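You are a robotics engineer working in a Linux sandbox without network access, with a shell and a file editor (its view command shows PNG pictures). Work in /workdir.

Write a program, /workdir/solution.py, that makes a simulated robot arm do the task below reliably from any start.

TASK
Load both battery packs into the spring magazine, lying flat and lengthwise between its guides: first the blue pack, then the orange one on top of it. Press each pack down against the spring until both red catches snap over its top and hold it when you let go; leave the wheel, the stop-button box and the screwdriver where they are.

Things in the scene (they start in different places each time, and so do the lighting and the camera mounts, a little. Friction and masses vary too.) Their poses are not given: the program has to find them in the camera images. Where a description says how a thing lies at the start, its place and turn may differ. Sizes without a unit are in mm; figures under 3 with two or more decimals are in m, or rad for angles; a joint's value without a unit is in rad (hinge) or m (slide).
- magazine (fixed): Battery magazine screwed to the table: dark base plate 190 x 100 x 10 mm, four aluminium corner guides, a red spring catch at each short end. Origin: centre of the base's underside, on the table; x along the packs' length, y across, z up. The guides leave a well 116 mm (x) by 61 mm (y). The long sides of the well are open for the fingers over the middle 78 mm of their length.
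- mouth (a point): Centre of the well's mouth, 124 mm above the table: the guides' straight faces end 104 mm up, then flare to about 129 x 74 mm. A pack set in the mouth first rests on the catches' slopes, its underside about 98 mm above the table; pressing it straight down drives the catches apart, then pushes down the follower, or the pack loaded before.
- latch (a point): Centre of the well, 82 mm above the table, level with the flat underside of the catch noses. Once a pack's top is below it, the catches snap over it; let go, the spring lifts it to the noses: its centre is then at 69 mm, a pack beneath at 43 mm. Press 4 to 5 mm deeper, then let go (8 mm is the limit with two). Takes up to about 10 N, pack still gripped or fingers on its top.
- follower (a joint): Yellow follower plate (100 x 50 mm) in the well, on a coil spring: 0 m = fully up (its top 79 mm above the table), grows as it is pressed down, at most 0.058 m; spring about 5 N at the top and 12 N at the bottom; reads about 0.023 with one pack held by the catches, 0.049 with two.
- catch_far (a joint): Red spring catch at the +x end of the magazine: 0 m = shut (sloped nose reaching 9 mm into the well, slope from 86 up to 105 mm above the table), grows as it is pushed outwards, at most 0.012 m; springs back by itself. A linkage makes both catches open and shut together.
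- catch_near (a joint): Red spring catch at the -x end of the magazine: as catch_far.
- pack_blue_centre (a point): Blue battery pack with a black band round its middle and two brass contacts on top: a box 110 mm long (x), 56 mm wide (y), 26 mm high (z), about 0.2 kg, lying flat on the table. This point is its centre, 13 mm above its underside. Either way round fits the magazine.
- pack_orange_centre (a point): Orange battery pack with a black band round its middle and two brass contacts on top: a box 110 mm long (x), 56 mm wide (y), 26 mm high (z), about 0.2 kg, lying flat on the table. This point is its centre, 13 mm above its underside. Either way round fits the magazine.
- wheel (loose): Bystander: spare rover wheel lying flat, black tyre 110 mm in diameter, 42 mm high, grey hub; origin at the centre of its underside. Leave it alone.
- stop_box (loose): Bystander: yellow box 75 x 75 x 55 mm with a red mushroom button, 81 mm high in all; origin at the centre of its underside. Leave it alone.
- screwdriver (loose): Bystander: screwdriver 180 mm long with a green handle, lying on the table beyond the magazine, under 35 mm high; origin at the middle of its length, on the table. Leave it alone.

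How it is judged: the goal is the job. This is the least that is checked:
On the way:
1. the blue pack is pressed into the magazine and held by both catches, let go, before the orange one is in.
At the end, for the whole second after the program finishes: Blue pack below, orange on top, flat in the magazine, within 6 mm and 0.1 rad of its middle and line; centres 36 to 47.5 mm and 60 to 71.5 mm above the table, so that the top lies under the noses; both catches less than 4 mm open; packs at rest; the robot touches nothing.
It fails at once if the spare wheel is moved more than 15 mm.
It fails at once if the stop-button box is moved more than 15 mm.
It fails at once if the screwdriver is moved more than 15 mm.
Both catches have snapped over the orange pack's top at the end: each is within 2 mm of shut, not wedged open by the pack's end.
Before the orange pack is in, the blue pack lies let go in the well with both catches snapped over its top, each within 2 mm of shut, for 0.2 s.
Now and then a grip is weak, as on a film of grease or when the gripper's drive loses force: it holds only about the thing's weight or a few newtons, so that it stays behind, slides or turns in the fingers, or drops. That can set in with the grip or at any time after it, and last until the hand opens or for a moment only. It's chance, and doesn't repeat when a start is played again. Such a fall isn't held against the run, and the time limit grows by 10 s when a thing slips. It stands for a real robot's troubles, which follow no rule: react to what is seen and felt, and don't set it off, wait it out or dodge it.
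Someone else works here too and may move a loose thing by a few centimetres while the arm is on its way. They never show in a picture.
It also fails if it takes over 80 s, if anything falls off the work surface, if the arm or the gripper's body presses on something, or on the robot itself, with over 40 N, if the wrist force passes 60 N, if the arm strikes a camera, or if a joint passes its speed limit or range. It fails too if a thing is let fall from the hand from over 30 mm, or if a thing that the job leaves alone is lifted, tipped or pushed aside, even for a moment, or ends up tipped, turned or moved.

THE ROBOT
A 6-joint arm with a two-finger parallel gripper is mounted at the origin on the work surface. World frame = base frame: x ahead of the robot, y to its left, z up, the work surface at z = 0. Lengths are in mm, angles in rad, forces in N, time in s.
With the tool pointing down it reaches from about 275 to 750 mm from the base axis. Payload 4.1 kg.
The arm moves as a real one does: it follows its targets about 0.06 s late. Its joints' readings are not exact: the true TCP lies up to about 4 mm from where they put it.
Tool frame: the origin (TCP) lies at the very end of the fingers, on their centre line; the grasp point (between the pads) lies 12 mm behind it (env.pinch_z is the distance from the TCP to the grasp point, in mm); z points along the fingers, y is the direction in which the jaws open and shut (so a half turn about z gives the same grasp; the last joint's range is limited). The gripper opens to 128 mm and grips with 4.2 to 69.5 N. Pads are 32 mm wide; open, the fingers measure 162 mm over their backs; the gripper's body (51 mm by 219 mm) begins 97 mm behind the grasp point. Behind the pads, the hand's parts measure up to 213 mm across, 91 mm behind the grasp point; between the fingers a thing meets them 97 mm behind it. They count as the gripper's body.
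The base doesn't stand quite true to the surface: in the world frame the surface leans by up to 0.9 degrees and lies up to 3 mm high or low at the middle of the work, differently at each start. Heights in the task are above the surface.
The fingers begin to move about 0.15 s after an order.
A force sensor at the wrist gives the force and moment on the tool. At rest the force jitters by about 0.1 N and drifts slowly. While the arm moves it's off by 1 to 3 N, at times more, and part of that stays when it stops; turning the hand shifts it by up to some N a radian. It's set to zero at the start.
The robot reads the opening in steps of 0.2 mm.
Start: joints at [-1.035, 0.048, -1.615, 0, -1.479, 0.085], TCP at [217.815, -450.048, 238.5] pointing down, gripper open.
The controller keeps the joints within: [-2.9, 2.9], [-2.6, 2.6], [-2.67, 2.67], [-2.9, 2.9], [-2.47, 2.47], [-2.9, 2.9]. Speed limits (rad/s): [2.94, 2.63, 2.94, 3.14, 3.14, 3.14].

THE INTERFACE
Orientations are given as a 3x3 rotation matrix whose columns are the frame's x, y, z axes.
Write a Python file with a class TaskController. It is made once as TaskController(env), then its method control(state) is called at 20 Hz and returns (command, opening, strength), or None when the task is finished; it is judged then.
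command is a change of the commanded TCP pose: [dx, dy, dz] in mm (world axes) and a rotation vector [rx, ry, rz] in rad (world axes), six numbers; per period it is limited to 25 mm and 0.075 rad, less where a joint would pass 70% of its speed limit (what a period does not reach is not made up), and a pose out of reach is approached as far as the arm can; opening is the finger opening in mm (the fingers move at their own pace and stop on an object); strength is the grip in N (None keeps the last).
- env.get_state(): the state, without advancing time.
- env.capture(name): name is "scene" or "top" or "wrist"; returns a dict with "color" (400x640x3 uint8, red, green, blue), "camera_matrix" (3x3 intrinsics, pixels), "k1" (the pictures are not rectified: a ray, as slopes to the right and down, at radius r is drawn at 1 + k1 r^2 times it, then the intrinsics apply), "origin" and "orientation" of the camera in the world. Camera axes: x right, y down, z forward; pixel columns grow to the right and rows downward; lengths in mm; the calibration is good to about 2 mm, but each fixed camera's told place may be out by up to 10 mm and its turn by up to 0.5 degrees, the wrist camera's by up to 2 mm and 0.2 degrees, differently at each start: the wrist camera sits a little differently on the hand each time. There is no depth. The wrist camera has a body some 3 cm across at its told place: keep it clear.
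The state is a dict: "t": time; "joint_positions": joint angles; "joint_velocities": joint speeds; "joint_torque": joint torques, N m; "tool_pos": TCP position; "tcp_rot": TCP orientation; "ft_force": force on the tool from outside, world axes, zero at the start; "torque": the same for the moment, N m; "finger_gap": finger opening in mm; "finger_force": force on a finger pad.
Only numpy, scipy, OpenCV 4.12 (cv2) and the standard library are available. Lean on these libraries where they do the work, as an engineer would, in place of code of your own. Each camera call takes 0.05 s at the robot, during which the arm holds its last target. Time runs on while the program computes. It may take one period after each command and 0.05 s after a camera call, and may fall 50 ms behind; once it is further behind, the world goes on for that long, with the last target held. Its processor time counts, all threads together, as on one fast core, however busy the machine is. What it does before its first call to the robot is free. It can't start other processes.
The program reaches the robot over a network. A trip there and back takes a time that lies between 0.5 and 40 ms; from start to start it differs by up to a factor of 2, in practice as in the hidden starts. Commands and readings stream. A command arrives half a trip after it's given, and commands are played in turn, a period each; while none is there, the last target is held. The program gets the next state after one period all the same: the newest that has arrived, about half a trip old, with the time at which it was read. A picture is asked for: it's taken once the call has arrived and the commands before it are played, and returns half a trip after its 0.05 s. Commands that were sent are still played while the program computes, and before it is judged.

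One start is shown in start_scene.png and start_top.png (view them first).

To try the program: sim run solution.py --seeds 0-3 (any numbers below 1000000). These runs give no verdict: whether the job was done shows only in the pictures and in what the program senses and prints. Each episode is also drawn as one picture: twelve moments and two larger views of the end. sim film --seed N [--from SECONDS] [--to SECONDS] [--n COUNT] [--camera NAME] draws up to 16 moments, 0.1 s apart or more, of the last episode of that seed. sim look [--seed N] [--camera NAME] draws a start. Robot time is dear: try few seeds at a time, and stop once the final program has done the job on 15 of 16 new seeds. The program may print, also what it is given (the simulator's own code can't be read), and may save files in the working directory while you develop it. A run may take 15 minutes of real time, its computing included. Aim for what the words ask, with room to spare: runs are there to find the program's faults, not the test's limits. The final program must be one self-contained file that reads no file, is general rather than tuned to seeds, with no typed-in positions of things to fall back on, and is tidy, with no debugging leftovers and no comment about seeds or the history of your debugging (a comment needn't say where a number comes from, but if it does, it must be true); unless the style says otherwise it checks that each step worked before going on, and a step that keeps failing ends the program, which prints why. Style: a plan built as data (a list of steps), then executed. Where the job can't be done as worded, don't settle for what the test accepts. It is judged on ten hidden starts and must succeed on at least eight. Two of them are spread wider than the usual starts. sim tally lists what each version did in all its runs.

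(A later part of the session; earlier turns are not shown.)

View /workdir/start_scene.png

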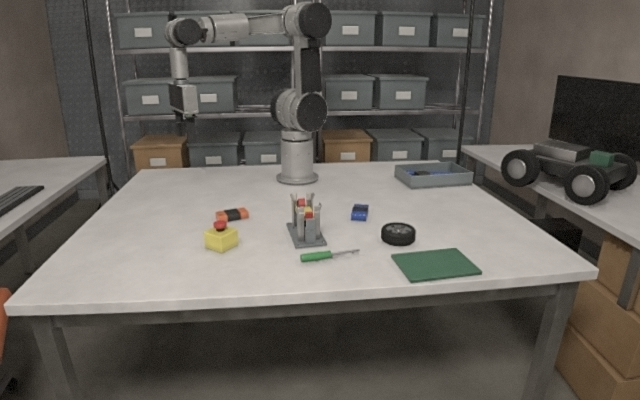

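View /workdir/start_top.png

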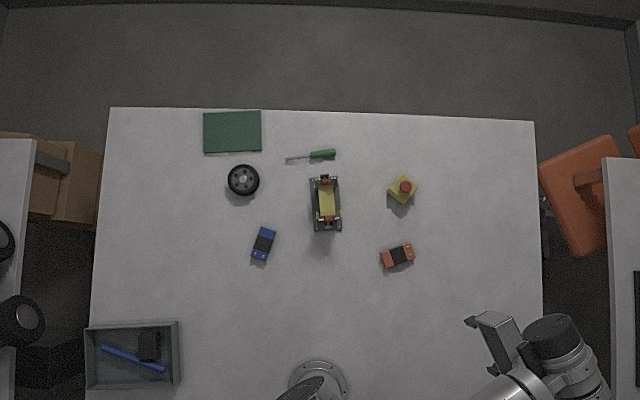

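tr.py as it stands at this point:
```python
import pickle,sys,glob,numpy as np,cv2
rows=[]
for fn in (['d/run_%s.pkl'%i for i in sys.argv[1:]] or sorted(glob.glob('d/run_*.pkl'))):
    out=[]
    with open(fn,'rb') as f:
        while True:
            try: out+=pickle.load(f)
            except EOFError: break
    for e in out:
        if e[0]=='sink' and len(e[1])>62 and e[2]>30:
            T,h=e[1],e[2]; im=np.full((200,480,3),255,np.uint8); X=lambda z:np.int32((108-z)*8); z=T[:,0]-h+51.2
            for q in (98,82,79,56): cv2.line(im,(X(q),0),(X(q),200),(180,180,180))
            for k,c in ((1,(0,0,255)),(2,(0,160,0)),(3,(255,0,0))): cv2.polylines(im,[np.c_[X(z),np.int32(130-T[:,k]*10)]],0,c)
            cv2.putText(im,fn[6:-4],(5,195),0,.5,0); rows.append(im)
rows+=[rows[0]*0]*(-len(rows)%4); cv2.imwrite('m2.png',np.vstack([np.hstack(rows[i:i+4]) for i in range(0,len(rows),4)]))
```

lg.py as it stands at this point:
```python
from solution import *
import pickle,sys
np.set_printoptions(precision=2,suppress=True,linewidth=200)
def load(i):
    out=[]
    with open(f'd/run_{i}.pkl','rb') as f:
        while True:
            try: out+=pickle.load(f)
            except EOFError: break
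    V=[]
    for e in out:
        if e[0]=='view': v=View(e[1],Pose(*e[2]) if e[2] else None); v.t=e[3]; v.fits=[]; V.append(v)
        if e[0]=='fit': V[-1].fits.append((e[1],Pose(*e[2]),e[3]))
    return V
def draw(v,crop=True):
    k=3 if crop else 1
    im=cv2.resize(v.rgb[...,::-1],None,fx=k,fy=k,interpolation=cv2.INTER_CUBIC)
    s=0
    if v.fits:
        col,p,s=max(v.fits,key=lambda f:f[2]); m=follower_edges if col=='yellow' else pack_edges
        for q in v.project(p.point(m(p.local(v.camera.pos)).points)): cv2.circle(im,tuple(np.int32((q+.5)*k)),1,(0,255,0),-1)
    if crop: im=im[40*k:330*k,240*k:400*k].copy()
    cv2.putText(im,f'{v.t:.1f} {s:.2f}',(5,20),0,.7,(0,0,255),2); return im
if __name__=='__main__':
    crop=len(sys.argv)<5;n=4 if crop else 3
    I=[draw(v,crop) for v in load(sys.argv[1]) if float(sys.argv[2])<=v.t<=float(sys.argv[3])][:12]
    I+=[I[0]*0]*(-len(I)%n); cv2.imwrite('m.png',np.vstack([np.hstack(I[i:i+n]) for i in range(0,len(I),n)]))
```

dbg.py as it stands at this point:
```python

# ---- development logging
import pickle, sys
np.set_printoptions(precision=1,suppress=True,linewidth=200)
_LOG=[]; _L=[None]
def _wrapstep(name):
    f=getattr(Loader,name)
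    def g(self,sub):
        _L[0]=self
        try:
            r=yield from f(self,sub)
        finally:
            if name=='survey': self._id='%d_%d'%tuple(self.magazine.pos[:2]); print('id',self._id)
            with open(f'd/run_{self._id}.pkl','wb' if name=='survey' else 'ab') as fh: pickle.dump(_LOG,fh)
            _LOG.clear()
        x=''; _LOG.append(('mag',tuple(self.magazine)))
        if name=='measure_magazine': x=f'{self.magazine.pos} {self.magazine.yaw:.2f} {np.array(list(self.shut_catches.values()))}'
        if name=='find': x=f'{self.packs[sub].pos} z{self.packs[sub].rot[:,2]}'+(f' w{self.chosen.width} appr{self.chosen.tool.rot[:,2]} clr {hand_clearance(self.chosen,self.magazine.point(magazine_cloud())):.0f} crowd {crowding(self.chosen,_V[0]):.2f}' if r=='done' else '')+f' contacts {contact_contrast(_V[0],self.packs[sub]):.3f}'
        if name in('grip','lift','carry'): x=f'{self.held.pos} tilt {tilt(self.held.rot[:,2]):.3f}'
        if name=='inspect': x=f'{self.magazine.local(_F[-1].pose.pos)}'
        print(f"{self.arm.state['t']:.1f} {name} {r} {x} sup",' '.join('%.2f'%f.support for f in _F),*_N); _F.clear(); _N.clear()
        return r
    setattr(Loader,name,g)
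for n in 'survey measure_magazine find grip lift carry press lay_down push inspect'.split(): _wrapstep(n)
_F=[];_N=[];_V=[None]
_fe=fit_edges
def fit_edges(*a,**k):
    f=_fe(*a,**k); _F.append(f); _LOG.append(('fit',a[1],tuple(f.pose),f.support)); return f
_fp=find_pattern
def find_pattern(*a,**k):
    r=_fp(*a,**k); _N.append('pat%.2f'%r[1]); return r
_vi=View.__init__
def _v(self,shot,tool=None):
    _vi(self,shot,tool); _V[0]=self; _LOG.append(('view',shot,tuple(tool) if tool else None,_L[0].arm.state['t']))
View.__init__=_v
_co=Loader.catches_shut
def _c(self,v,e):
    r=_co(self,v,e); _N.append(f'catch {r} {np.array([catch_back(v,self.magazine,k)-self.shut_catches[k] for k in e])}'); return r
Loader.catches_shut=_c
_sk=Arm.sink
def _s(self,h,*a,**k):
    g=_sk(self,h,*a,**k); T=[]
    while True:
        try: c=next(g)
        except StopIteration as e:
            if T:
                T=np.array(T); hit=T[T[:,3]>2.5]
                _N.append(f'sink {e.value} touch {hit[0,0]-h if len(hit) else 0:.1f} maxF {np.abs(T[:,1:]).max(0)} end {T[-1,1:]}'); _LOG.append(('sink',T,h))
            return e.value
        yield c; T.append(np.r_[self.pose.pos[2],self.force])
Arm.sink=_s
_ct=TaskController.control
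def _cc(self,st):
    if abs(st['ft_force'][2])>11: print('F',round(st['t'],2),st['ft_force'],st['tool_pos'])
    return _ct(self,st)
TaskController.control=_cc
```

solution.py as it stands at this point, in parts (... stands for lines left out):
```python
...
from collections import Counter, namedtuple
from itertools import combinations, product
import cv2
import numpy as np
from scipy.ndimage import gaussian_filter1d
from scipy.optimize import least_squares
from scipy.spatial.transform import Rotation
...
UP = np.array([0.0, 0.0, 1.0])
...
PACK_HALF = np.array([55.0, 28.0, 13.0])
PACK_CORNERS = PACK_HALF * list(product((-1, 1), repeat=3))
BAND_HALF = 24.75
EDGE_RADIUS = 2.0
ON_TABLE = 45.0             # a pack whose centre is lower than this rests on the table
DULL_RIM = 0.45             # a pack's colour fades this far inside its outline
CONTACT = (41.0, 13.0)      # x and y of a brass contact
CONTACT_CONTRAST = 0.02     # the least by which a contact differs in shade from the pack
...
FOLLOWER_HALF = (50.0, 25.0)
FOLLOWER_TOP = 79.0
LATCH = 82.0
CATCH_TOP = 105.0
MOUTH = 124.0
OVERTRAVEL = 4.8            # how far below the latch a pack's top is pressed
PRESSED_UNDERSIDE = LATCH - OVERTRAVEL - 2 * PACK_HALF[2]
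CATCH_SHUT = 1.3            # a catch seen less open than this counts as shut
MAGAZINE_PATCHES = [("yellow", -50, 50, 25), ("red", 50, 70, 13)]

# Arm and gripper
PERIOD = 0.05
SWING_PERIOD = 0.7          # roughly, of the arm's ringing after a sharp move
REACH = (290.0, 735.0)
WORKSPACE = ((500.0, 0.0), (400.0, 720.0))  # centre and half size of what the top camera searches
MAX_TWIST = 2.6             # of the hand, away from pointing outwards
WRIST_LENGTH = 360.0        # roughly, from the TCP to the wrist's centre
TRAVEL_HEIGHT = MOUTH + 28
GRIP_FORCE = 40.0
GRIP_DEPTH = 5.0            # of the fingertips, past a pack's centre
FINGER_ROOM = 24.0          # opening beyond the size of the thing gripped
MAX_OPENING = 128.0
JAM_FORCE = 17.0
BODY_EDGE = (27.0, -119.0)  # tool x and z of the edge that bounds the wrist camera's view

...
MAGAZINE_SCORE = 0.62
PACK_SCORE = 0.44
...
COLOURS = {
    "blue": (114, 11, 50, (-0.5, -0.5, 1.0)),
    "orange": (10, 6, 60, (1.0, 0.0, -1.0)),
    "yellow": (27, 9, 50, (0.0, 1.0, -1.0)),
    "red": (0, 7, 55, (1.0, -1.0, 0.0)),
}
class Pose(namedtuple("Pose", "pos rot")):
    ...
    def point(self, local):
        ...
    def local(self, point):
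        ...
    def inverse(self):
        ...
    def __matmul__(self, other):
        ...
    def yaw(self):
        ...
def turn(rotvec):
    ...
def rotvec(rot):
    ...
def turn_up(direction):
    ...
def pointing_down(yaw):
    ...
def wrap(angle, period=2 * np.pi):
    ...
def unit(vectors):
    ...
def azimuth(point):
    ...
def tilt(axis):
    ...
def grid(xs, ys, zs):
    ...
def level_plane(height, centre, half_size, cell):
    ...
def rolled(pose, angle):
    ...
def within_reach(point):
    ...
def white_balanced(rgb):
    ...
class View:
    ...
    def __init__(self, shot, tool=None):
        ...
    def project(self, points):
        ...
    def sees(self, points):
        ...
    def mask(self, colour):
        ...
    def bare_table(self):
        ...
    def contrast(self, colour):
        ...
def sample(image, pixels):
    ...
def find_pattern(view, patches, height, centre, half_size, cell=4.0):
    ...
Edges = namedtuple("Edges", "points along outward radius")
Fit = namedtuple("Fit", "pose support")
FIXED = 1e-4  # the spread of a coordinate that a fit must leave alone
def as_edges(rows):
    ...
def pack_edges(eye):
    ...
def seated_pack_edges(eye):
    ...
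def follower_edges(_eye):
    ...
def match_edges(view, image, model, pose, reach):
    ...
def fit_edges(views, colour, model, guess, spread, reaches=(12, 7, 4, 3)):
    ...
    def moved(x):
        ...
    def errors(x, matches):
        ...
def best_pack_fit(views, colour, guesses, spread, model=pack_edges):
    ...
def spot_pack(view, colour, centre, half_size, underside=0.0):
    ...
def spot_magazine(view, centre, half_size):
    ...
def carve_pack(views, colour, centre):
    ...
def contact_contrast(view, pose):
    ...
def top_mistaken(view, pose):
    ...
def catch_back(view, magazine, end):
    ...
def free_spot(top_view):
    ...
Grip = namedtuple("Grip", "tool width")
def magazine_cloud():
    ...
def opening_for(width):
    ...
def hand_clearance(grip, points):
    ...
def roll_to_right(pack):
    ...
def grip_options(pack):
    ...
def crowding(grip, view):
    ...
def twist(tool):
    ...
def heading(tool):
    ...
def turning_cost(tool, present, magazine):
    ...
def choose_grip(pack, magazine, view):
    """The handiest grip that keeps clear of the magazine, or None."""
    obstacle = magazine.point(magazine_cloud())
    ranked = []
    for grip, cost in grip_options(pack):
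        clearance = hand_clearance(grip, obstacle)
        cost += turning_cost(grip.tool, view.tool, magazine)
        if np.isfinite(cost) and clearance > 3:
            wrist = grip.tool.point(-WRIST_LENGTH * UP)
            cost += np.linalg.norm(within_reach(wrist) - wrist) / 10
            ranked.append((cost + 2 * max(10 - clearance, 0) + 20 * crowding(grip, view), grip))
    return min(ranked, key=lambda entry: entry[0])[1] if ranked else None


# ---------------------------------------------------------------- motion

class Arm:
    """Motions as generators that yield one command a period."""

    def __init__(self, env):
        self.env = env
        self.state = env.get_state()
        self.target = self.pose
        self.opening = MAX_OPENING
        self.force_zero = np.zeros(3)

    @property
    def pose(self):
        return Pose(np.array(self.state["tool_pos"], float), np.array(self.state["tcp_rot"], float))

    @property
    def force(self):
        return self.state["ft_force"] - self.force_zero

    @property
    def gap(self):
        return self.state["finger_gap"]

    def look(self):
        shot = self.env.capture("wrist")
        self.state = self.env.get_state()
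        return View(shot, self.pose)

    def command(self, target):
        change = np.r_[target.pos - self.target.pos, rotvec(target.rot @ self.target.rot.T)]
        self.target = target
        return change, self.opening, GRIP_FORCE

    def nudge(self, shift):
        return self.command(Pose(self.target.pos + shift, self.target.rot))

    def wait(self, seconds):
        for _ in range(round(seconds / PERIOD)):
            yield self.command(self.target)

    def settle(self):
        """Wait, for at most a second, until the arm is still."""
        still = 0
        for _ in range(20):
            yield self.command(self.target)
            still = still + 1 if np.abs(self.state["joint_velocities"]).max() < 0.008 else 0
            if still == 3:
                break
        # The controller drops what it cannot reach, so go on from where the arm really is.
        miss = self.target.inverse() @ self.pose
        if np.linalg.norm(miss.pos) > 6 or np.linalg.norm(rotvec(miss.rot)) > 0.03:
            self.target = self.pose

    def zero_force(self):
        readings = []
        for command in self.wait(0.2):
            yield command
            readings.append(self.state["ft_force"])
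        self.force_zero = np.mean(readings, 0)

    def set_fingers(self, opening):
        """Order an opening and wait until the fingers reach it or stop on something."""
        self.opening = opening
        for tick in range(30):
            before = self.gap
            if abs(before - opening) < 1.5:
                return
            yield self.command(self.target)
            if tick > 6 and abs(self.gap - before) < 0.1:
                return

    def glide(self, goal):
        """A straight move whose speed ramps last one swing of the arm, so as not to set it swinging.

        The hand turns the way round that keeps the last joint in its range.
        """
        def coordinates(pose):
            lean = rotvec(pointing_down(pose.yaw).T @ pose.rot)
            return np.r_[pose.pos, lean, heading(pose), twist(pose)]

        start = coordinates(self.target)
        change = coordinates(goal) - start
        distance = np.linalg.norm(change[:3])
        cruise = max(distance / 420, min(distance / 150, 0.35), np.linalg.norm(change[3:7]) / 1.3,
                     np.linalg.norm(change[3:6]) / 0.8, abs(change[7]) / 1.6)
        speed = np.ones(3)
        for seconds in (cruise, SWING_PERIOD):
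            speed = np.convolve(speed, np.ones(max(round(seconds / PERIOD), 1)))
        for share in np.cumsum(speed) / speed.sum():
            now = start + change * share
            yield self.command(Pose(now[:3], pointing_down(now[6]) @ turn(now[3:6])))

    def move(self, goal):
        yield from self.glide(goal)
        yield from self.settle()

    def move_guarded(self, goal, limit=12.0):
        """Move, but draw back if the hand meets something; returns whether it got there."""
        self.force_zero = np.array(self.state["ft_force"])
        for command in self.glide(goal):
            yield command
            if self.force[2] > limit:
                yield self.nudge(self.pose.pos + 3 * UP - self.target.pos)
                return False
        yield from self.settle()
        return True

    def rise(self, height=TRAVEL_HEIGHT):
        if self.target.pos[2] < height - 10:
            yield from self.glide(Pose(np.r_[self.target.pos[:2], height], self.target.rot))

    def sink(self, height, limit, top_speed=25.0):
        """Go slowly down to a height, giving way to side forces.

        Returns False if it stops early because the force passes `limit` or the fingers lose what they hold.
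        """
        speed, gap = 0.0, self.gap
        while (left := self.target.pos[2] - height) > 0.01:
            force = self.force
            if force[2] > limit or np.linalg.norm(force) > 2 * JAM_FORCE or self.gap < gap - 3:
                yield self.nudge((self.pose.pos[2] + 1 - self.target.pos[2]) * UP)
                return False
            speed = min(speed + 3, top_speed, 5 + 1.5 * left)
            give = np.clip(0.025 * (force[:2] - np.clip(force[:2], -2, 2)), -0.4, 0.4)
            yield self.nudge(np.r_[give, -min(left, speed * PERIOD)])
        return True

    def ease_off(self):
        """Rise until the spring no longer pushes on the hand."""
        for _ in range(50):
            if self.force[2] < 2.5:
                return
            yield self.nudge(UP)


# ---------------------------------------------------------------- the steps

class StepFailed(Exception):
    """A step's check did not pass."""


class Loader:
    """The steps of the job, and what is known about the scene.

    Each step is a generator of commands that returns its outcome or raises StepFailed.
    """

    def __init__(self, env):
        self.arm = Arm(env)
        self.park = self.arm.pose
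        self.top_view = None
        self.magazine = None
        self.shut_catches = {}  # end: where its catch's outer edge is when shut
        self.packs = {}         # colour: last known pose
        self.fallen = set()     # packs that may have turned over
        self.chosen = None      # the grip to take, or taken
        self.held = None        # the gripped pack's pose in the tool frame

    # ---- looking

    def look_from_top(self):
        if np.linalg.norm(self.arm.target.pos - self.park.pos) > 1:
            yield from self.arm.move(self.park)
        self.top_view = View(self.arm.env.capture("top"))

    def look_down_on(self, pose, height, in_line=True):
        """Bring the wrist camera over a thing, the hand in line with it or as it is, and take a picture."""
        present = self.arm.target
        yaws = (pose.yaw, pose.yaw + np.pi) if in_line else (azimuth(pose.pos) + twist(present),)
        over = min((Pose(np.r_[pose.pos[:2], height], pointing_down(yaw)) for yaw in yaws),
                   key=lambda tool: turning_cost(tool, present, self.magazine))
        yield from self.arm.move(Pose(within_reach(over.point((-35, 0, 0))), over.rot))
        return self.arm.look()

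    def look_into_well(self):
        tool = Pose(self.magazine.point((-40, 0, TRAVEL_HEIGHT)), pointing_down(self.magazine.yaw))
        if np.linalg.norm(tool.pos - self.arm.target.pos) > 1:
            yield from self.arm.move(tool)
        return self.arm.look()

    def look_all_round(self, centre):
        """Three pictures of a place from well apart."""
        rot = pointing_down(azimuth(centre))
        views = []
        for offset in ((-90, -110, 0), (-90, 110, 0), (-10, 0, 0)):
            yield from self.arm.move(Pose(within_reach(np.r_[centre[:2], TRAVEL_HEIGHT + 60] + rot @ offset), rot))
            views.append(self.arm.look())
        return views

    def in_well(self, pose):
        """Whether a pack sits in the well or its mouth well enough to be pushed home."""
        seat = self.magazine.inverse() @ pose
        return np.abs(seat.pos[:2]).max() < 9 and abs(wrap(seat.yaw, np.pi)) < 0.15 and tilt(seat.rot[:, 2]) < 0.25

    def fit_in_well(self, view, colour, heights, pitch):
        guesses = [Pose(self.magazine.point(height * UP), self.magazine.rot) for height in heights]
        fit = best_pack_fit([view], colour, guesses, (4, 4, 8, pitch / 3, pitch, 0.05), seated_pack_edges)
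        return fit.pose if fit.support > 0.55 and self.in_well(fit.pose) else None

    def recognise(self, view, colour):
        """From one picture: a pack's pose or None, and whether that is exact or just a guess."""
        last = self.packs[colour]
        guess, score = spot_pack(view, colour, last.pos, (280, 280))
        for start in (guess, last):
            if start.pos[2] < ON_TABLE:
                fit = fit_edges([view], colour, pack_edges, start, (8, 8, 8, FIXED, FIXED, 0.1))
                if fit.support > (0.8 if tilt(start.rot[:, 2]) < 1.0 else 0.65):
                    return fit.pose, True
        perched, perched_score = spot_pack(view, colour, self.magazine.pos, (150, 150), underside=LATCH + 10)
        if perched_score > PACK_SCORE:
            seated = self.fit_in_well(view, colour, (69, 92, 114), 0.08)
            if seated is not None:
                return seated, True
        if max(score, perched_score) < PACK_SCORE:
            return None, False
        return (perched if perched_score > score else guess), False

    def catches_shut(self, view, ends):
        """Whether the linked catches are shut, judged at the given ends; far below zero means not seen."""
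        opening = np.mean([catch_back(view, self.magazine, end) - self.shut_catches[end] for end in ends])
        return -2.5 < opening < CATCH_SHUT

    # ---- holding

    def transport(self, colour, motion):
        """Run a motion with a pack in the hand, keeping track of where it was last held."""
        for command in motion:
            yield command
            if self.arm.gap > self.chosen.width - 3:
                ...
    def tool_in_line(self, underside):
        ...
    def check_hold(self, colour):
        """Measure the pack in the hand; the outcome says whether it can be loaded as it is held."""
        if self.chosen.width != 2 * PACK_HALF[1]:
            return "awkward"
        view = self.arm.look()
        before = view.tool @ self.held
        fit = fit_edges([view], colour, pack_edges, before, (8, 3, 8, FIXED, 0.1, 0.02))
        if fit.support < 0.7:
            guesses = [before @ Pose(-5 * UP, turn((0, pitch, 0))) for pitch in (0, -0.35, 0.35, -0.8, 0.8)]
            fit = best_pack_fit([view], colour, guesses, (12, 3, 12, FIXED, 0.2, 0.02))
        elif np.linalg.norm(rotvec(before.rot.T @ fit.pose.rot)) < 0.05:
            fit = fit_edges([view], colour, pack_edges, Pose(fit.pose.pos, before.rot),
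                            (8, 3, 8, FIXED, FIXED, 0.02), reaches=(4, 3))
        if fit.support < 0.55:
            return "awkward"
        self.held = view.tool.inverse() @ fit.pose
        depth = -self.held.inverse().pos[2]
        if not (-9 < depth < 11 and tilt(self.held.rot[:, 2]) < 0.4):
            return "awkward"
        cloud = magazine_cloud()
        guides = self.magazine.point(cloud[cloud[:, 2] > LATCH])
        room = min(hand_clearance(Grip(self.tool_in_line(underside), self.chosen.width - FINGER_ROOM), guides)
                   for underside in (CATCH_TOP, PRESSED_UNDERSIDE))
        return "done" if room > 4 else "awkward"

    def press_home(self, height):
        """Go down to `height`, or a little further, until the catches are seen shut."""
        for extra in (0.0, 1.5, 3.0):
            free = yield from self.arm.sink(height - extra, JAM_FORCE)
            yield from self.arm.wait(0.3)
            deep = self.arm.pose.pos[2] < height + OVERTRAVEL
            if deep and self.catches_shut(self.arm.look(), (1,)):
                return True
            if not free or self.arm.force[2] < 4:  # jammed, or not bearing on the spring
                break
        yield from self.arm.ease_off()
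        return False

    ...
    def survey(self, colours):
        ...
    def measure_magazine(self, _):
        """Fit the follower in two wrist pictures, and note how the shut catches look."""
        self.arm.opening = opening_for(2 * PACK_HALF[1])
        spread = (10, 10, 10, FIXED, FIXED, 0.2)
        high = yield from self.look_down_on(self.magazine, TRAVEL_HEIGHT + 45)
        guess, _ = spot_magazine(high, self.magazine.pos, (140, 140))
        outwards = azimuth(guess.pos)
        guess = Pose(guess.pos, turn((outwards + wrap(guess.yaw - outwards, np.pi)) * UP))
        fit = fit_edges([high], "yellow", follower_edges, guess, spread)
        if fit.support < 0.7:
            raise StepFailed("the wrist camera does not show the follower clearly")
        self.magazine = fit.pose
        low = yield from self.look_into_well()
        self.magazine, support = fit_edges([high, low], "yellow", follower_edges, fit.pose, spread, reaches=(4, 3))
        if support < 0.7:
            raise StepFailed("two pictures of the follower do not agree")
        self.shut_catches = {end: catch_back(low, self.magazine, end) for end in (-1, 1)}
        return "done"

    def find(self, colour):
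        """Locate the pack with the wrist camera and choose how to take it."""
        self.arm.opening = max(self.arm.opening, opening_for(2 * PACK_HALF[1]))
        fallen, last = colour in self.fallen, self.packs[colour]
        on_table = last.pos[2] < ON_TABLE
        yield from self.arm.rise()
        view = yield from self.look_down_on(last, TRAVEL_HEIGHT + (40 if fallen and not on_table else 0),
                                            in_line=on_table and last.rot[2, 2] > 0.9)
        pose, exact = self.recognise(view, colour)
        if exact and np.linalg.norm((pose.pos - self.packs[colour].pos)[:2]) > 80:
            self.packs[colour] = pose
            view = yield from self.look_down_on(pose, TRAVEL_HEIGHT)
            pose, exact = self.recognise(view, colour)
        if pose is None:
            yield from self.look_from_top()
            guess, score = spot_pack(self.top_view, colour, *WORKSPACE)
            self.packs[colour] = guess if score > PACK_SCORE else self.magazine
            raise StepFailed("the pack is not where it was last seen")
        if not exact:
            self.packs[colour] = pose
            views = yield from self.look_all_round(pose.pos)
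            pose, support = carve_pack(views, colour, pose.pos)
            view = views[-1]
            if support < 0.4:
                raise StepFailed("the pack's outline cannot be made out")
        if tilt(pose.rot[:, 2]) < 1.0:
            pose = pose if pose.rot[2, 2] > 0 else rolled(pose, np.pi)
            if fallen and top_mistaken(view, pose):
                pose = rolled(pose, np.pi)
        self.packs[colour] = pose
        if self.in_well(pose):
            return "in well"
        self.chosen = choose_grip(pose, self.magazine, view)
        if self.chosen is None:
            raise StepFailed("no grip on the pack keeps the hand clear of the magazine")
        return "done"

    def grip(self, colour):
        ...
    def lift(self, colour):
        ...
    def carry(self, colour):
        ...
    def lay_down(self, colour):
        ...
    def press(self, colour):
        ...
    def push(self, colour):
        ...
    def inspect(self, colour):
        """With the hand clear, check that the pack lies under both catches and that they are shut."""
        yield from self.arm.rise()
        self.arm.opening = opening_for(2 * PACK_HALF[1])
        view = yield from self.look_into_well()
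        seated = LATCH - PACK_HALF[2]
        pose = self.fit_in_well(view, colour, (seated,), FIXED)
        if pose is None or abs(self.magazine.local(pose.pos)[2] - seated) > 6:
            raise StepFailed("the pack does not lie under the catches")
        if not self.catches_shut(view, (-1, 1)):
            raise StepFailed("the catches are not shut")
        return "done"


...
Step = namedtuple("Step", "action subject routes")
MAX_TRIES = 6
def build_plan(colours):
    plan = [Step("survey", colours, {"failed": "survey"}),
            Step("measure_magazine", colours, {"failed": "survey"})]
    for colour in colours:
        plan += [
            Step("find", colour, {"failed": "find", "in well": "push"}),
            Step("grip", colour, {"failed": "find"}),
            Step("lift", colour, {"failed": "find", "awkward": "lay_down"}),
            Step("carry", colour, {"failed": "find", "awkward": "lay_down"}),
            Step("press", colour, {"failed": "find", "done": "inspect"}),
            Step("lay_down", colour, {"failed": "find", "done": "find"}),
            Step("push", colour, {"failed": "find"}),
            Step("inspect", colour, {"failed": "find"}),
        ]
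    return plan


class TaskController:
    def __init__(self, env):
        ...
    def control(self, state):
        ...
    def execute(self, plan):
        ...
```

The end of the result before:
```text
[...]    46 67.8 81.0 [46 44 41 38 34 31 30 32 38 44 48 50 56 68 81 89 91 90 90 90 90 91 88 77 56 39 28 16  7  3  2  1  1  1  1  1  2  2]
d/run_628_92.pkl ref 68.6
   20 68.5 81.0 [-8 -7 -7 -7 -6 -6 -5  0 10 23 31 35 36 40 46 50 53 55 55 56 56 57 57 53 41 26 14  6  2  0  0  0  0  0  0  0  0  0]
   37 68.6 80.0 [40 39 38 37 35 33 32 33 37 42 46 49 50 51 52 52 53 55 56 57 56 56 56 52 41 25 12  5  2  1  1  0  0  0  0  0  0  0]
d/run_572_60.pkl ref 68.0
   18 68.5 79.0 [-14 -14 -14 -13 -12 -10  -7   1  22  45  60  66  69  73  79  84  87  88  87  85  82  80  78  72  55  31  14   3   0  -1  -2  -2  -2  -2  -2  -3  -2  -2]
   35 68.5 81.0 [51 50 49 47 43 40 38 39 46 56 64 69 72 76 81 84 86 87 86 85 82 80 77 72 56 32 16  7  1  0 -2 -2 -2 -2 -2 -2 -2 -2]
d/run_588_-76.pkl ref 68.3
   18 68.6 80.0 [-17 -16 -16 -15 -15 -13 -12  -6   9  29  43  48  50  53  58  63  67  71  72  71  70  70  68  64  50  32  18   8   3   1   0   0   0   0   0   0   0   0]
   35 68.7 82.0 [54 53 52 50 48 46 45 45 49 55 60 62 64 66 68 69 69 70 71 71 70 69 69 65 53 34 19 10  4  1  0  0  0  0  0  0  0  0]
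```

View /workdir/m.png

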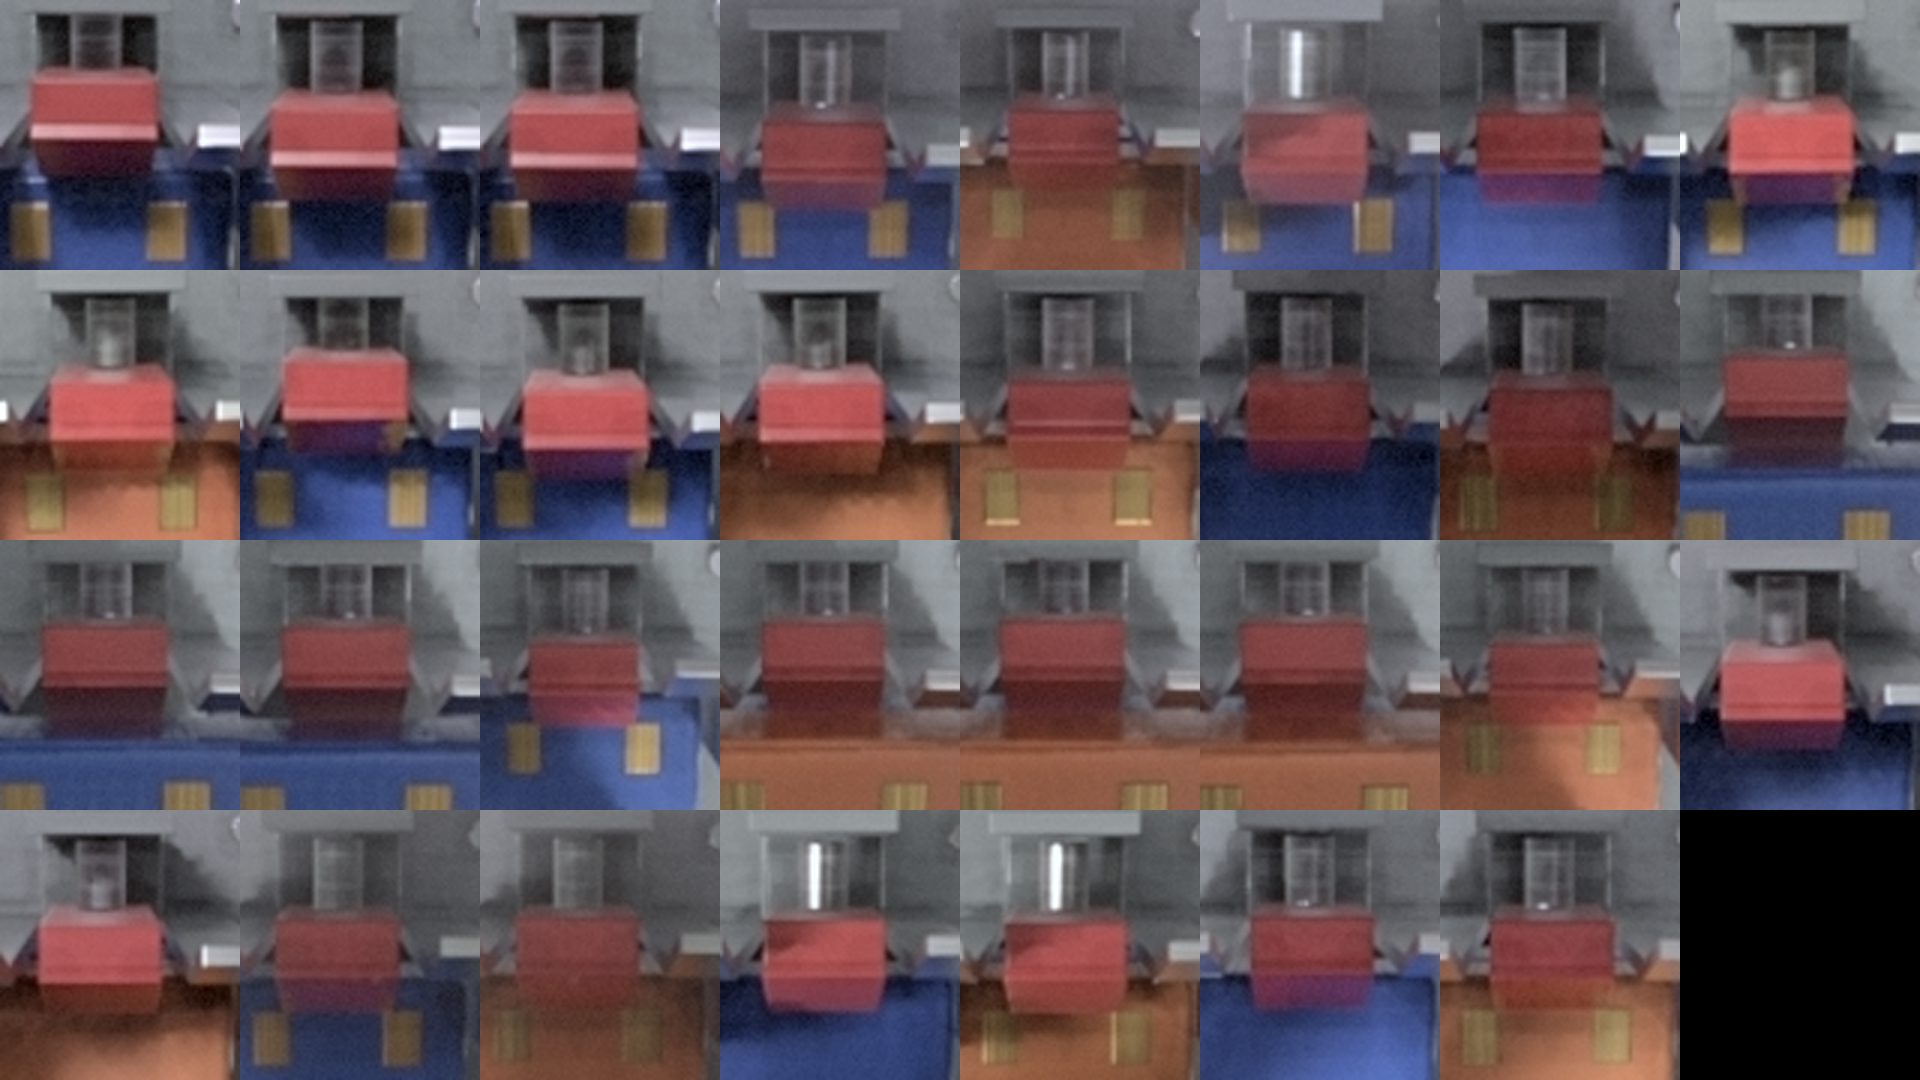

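```bash
cd /workdir; python3 tr.py 588_4 712_-52 620_100 636_-56 520_-88; python3 lg.py 588_4 2 20.2; cat > t7.py <<'E'
from lg import *
import glob,os
for f in sorted(glob.glob('d/run_*'),key=os.path.getmtime)[::-1]:
    V=load(f[6:-4]); m=V[2].fits[0][1]
    print(f,[m.local(fit_edges([v],'yellow',follower_edges,m,(10,10,10,FIXED,FIXED,.2)).pose.pos) for v in V[1:3]])
E
python3 t7.py
```

View /workdir/m2.png

View /workdir/m.png

```text
d/run_588_4.pkl [array([0.03, 0.24, 0.04]), array([ 0.05, -0.13,  0.2 ])]
d/run_712_-52.pkl [array([0.26, 0.16, 0.06]), array([-0.17, -0.11, -0.09])]
d/run_520_-88.pkl [array([0.22, 0.06, 0.09]), array([-0.17, -0.14, -0.22])]
d/run_636_-56.pkl [array([0.3 , 0.12, 0.1 ]), array([0.13, 0.01, 0.49])]
d/run_620_100.pkl [array([0.31, 0.28, 0.56]), array([ 0.11, -0.19,  0.41])]
d/run_660_76.pkl [array([ 0.11,  0.1 , -0.09]), array([-0.24, -0.16, -0.1 ])]
d/run_556_-12.pkl [array([ 0.1 ,  0.18, -0.39]), array([-0.14, -0.13,  0.06])]
d/run_664_-12.pkl [array([0.11, 0.1 , 0.2 ]), array([-0.17, -0.06, -0.51])]
d/run_644_0.pkl [array([0.07, 0.16, 0.63]), array([-0.02, -0.14,  0.02])]
d/run_584_12.pkl [array([0.04, 0.  , 0.55]), array([-0.31, -0.11,  0.31])]
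d/run_628_92.pkl [array([0.06, 0.1 , 0.17]), array([-0.18,  0.07, -0.24])]
d/run_572_60.pkl [array([0.38, 0.08, 0.69]), array([-0.15, -0.1 , -0.3 ])]
d/run_588_-76.pkl [array([0.25, 0.28, 0.74]), array([-0.15, -0.2 ,  0.31])]
```

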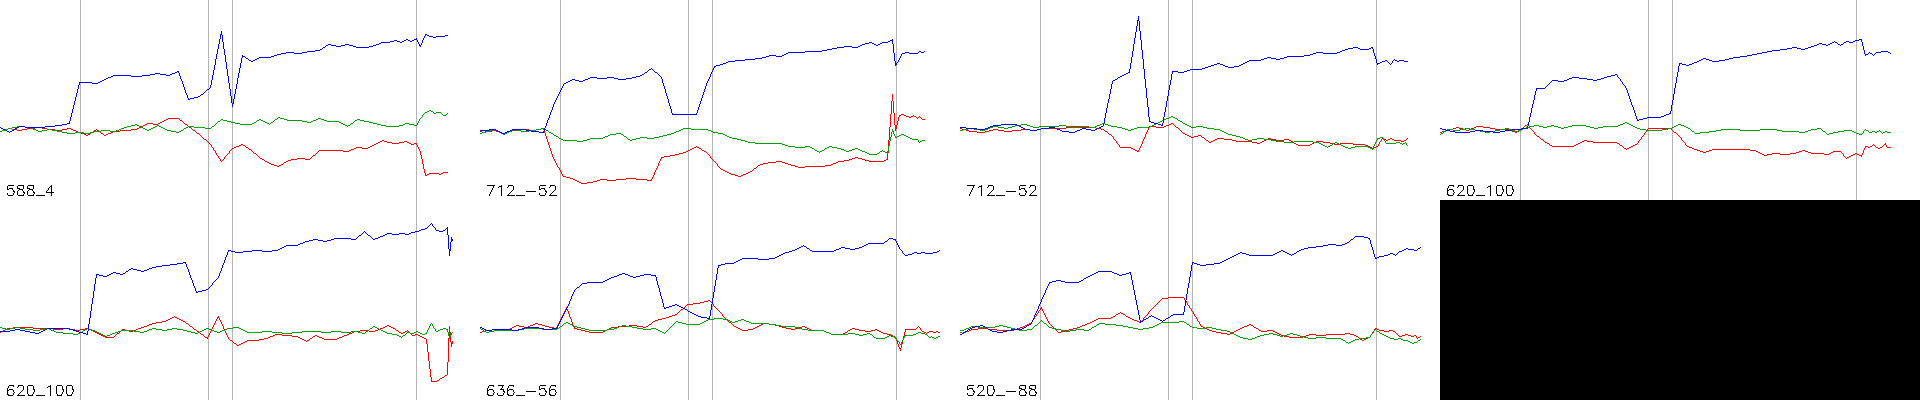

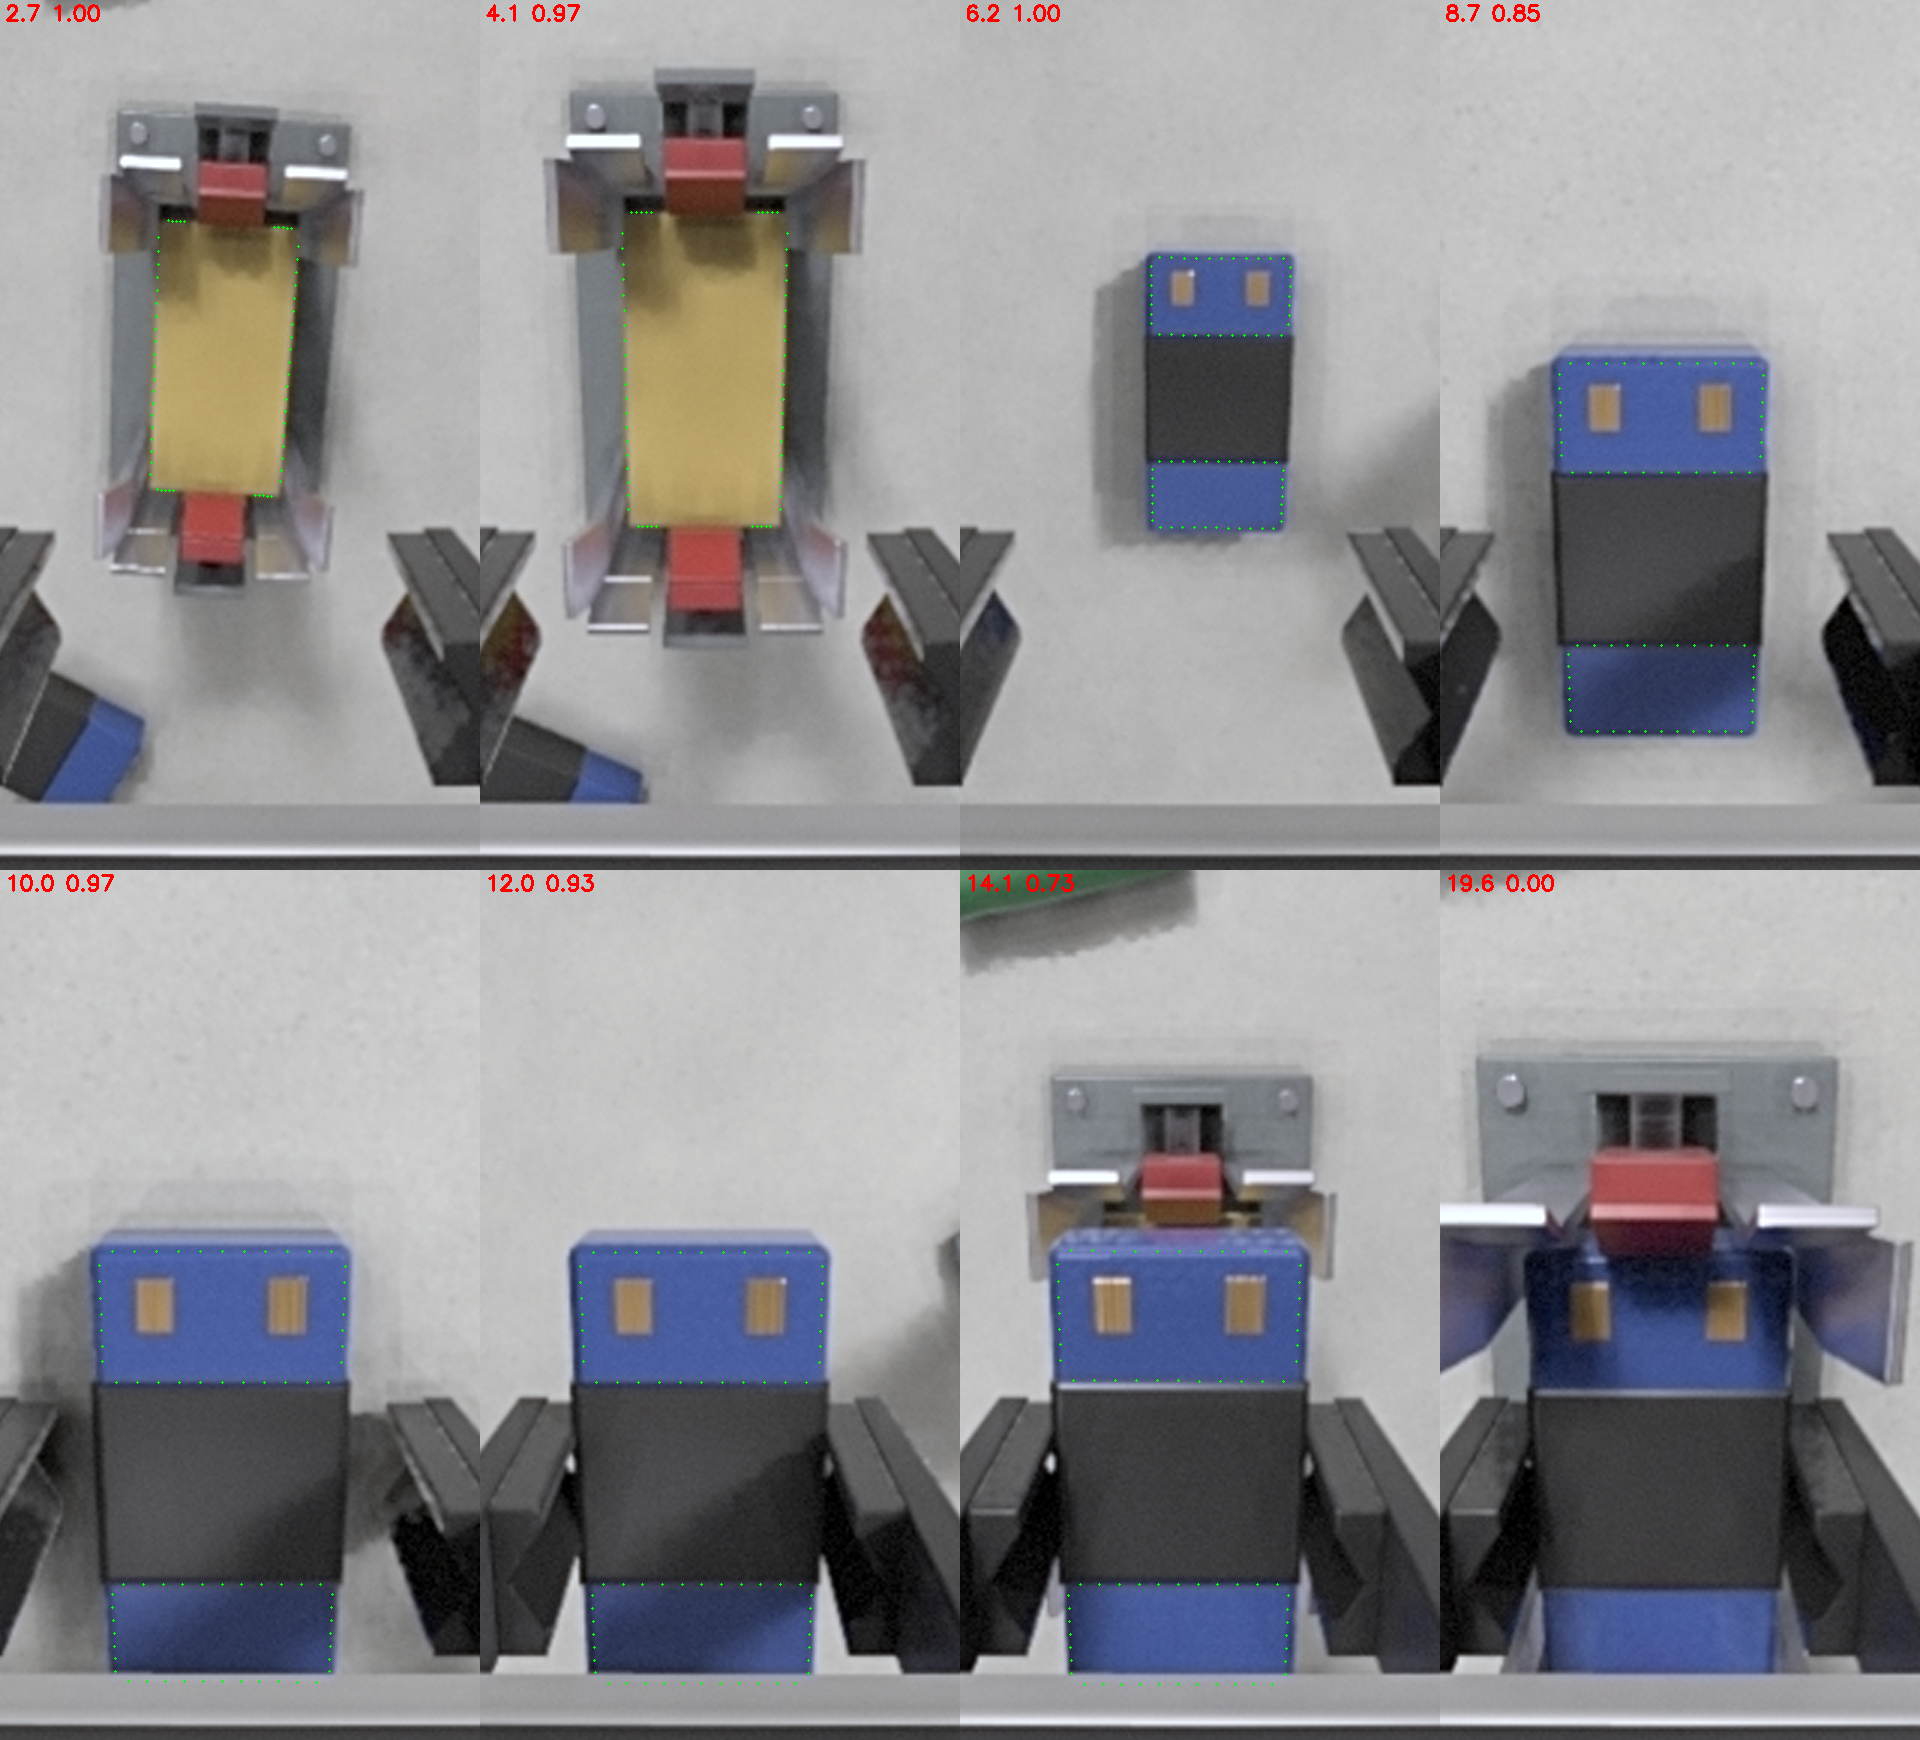

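```bash
cd /workdir; python3 - <<'E'
s=open('solution.py').read()
def rep(a,b):
    global s
    assert a in s,a
    s=s.replace(a,b)
def between(a,b,new):
    global s
    i=s.index(a); j=s.index(b,i); s=s[:i]+new+s[j:]
rep("GRIP_FORCE = 40.0","GRIP_FORCE = 62.0")
rep("CATCH_SHUT = 1.3            # a catch seen less open than this counts as shut\n",
"CATCH_SHUT = 1.3            # catches seen less open than this count as shut\nCATCH_WEDGED = 3.3          # a catch seen more open than this rests against a pack's end\n")
between("    def catches_shut","\n    # ---- holding",'''    def catch_opening(self, view, ends):
        """How far the linked catches are open, averaged over the given ends."""
        return np.mean([catch_back(view, self.magazine, end) - self.shut_catches[end] for end in ends])
''')
rep("self.catches_shut(self.arm.look(), (1,))","abs(self.catch_opening(self.arm.look(), (1,))) < CATCH_WEDGED")
rep("not self.catches_shut(view, (-1, 1))","abs(self.catch_opening(view, (-1, 1))) > CATCH_SHUT")
rep("(0.0, 1.5, 3.0)","(0.0, 4.0, 8.0)")
rep("Go down to `height`, or a little further, until the catches are seen shut.","Go down to `height`, and further while the catches are seen wedged; returns whether they snapped.")
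rep('Step("press", colour, {"failed": "find",','Step("press", colour, {"failed": "inspect",')
rep('Step("push", colour, {"failed": "find"})','Step("push", colour, {"failed": "inspect"})')
between("        if fit.support < 0.7:\n            guesses = [before","        depth = -self.held",'''        slip = before.inverse() @ fit.pose
        if fit.support > 0.45 and np.linalg.norm(slip.pos) < 5 and np.linalg.norm(rotvec(slip.rot)) < 0.06:
            fit = fit_edges([view], colour, pack_edges, Pose(fit.pose.pos, before.rot),
                            (8, 3, 8, FIXED, FIXED, 0.02), reaches=(4, 3))
            if fit.support > 0.75:
                self.held = view.tool.inverse() @ fit.pose
        else:
            guesses = [before @ Pose(-5 * UP, turn((0, pitch, 0))) for pitch in (0, -0.35, 0.35, -0.8, 0.8)]
            fit = best_pack_fit([view], colour, [fit.pose] + guesses, (12, 3, 12, FIXED, 0.2, 0.02))
            if fit.support < 0.55:
                return "awkward"
            self.held = view.tool.inverse() @ fit.pose
''')
rep('''        if pose is None or abs(self.magazine.local(pose.pos)[2] - seated) > 6:''','''        if pose is None or abs(self.magazine.local(pose.pos)[2] - seated) > 8:''')
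rep('''        view = yield from self.look_down_on(last, TRAVEL_HEIGHT + (40 if fallen and not on_table else 0),
                                            in_line=on_table and last.rot[2, 2] > 0.9)
''','''        if self.in_well(last):
            view = yield from self.look_into_well()
        else:
            view = yield from self.look_down_on(last, TRAVEL_HEIGHT + (0 if on_table else 40),
                                                in_line=on_table and last.rot[2, 2] > 0.9)
''')
open('solution.py','w').write(s)
s=open('dbg.py').read()
s=s.replace("Loader.catches_shut","Loader.catch_opening").replace("f'catch {r} ","f'catch {r:.1f} ")
open('dbg.py','w').write(s)
E
cat solution.py dbg.py >dev.py; sim run dev.py --seeds 205
```

```text
seed 205: ran (42.54 s, 0.2 s of it while the program computed)
  peaks (forces smoothed over 0.04 s; joint_speed as a share of its limit): {'wrist_N': 12.48, 'joint_speed': 0.33}; upsets: ['pack_blue was moved 21 mm at 4.4 s']
  printed:
    id 588_4
    0.0 survey done  sup  pat0.84 pat0.84 pat0.83
    4.0 measure_magazine done [590.5   3.8  -0.8] -0.32 [68.4 68.4] sup 1.00 0.98 pat0.89
    6.1 find done [424.  129.3  10.5] z[-0. -0.  1.] w56.0 appr[-0.  0. -1.] clr 12 crowd 0.00 contacts 0.267 sup 1.00 pat0.88
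    10.5 grip done [ 0.4 -0.6 -6. ] tilt 0.000 sup 0.85 1.00
    12.1 lift done [-0.2 -0.4 -4.8] tilt 0.000 sup 0.90 0.92
    14.2 carry done [-0.2 -0.4 -4.8] tilt 0.000 sup 0.70 0.70
    21.1 press done  sup  sink True touch 45.6 maxF [ 6.4  2.9 12.3] end [-4.7  1.8  9.1] catch 3.7 [3.7] sink True touch 4.4 maxF [5.1 2.  9.9] end [-4.2  1.7  9.5] catch 2.9 [2.9]
    23.7 inspect done [-1.8 -0.4 66.8] sup 0.78 catch -0.1 [ 0.  -0.2]
    25.7 find done [ 567.2 -201.3   11.3] z[0. 0. 1.] w56.0 appr[-0.  0. -1.] clr 123 crowd 0.00 contacts 0.061 sup 1.00 pat0.89
    29.0 grip done [-0.2  0.3 -4.5] tilt 0.000 sup 0.97 0.98
    30.6 lift done [-0.7 -1.1 -4. ] tilt 0.000 sup 0.97 0.93
    32.7 carry done [-0.7 -0.9 -3.7] tilt 0.000 sup 0.82 0.82
    38.6 press done  sup  sink True touch 46.9 maxF [3.7 2.3 9.9] end [ 1.4 -0.1  8.3] catch 2.6 [2.6]
    41.2 inspect done [ 0.9  0.3 67.4] sup 0.90 catch -0.1 [ 0.  -0.2]
    Both packs are loaded and the catches are shut.
seed 205 drawn, picture: /workdir/pics/film_32_205.png
1 run
```

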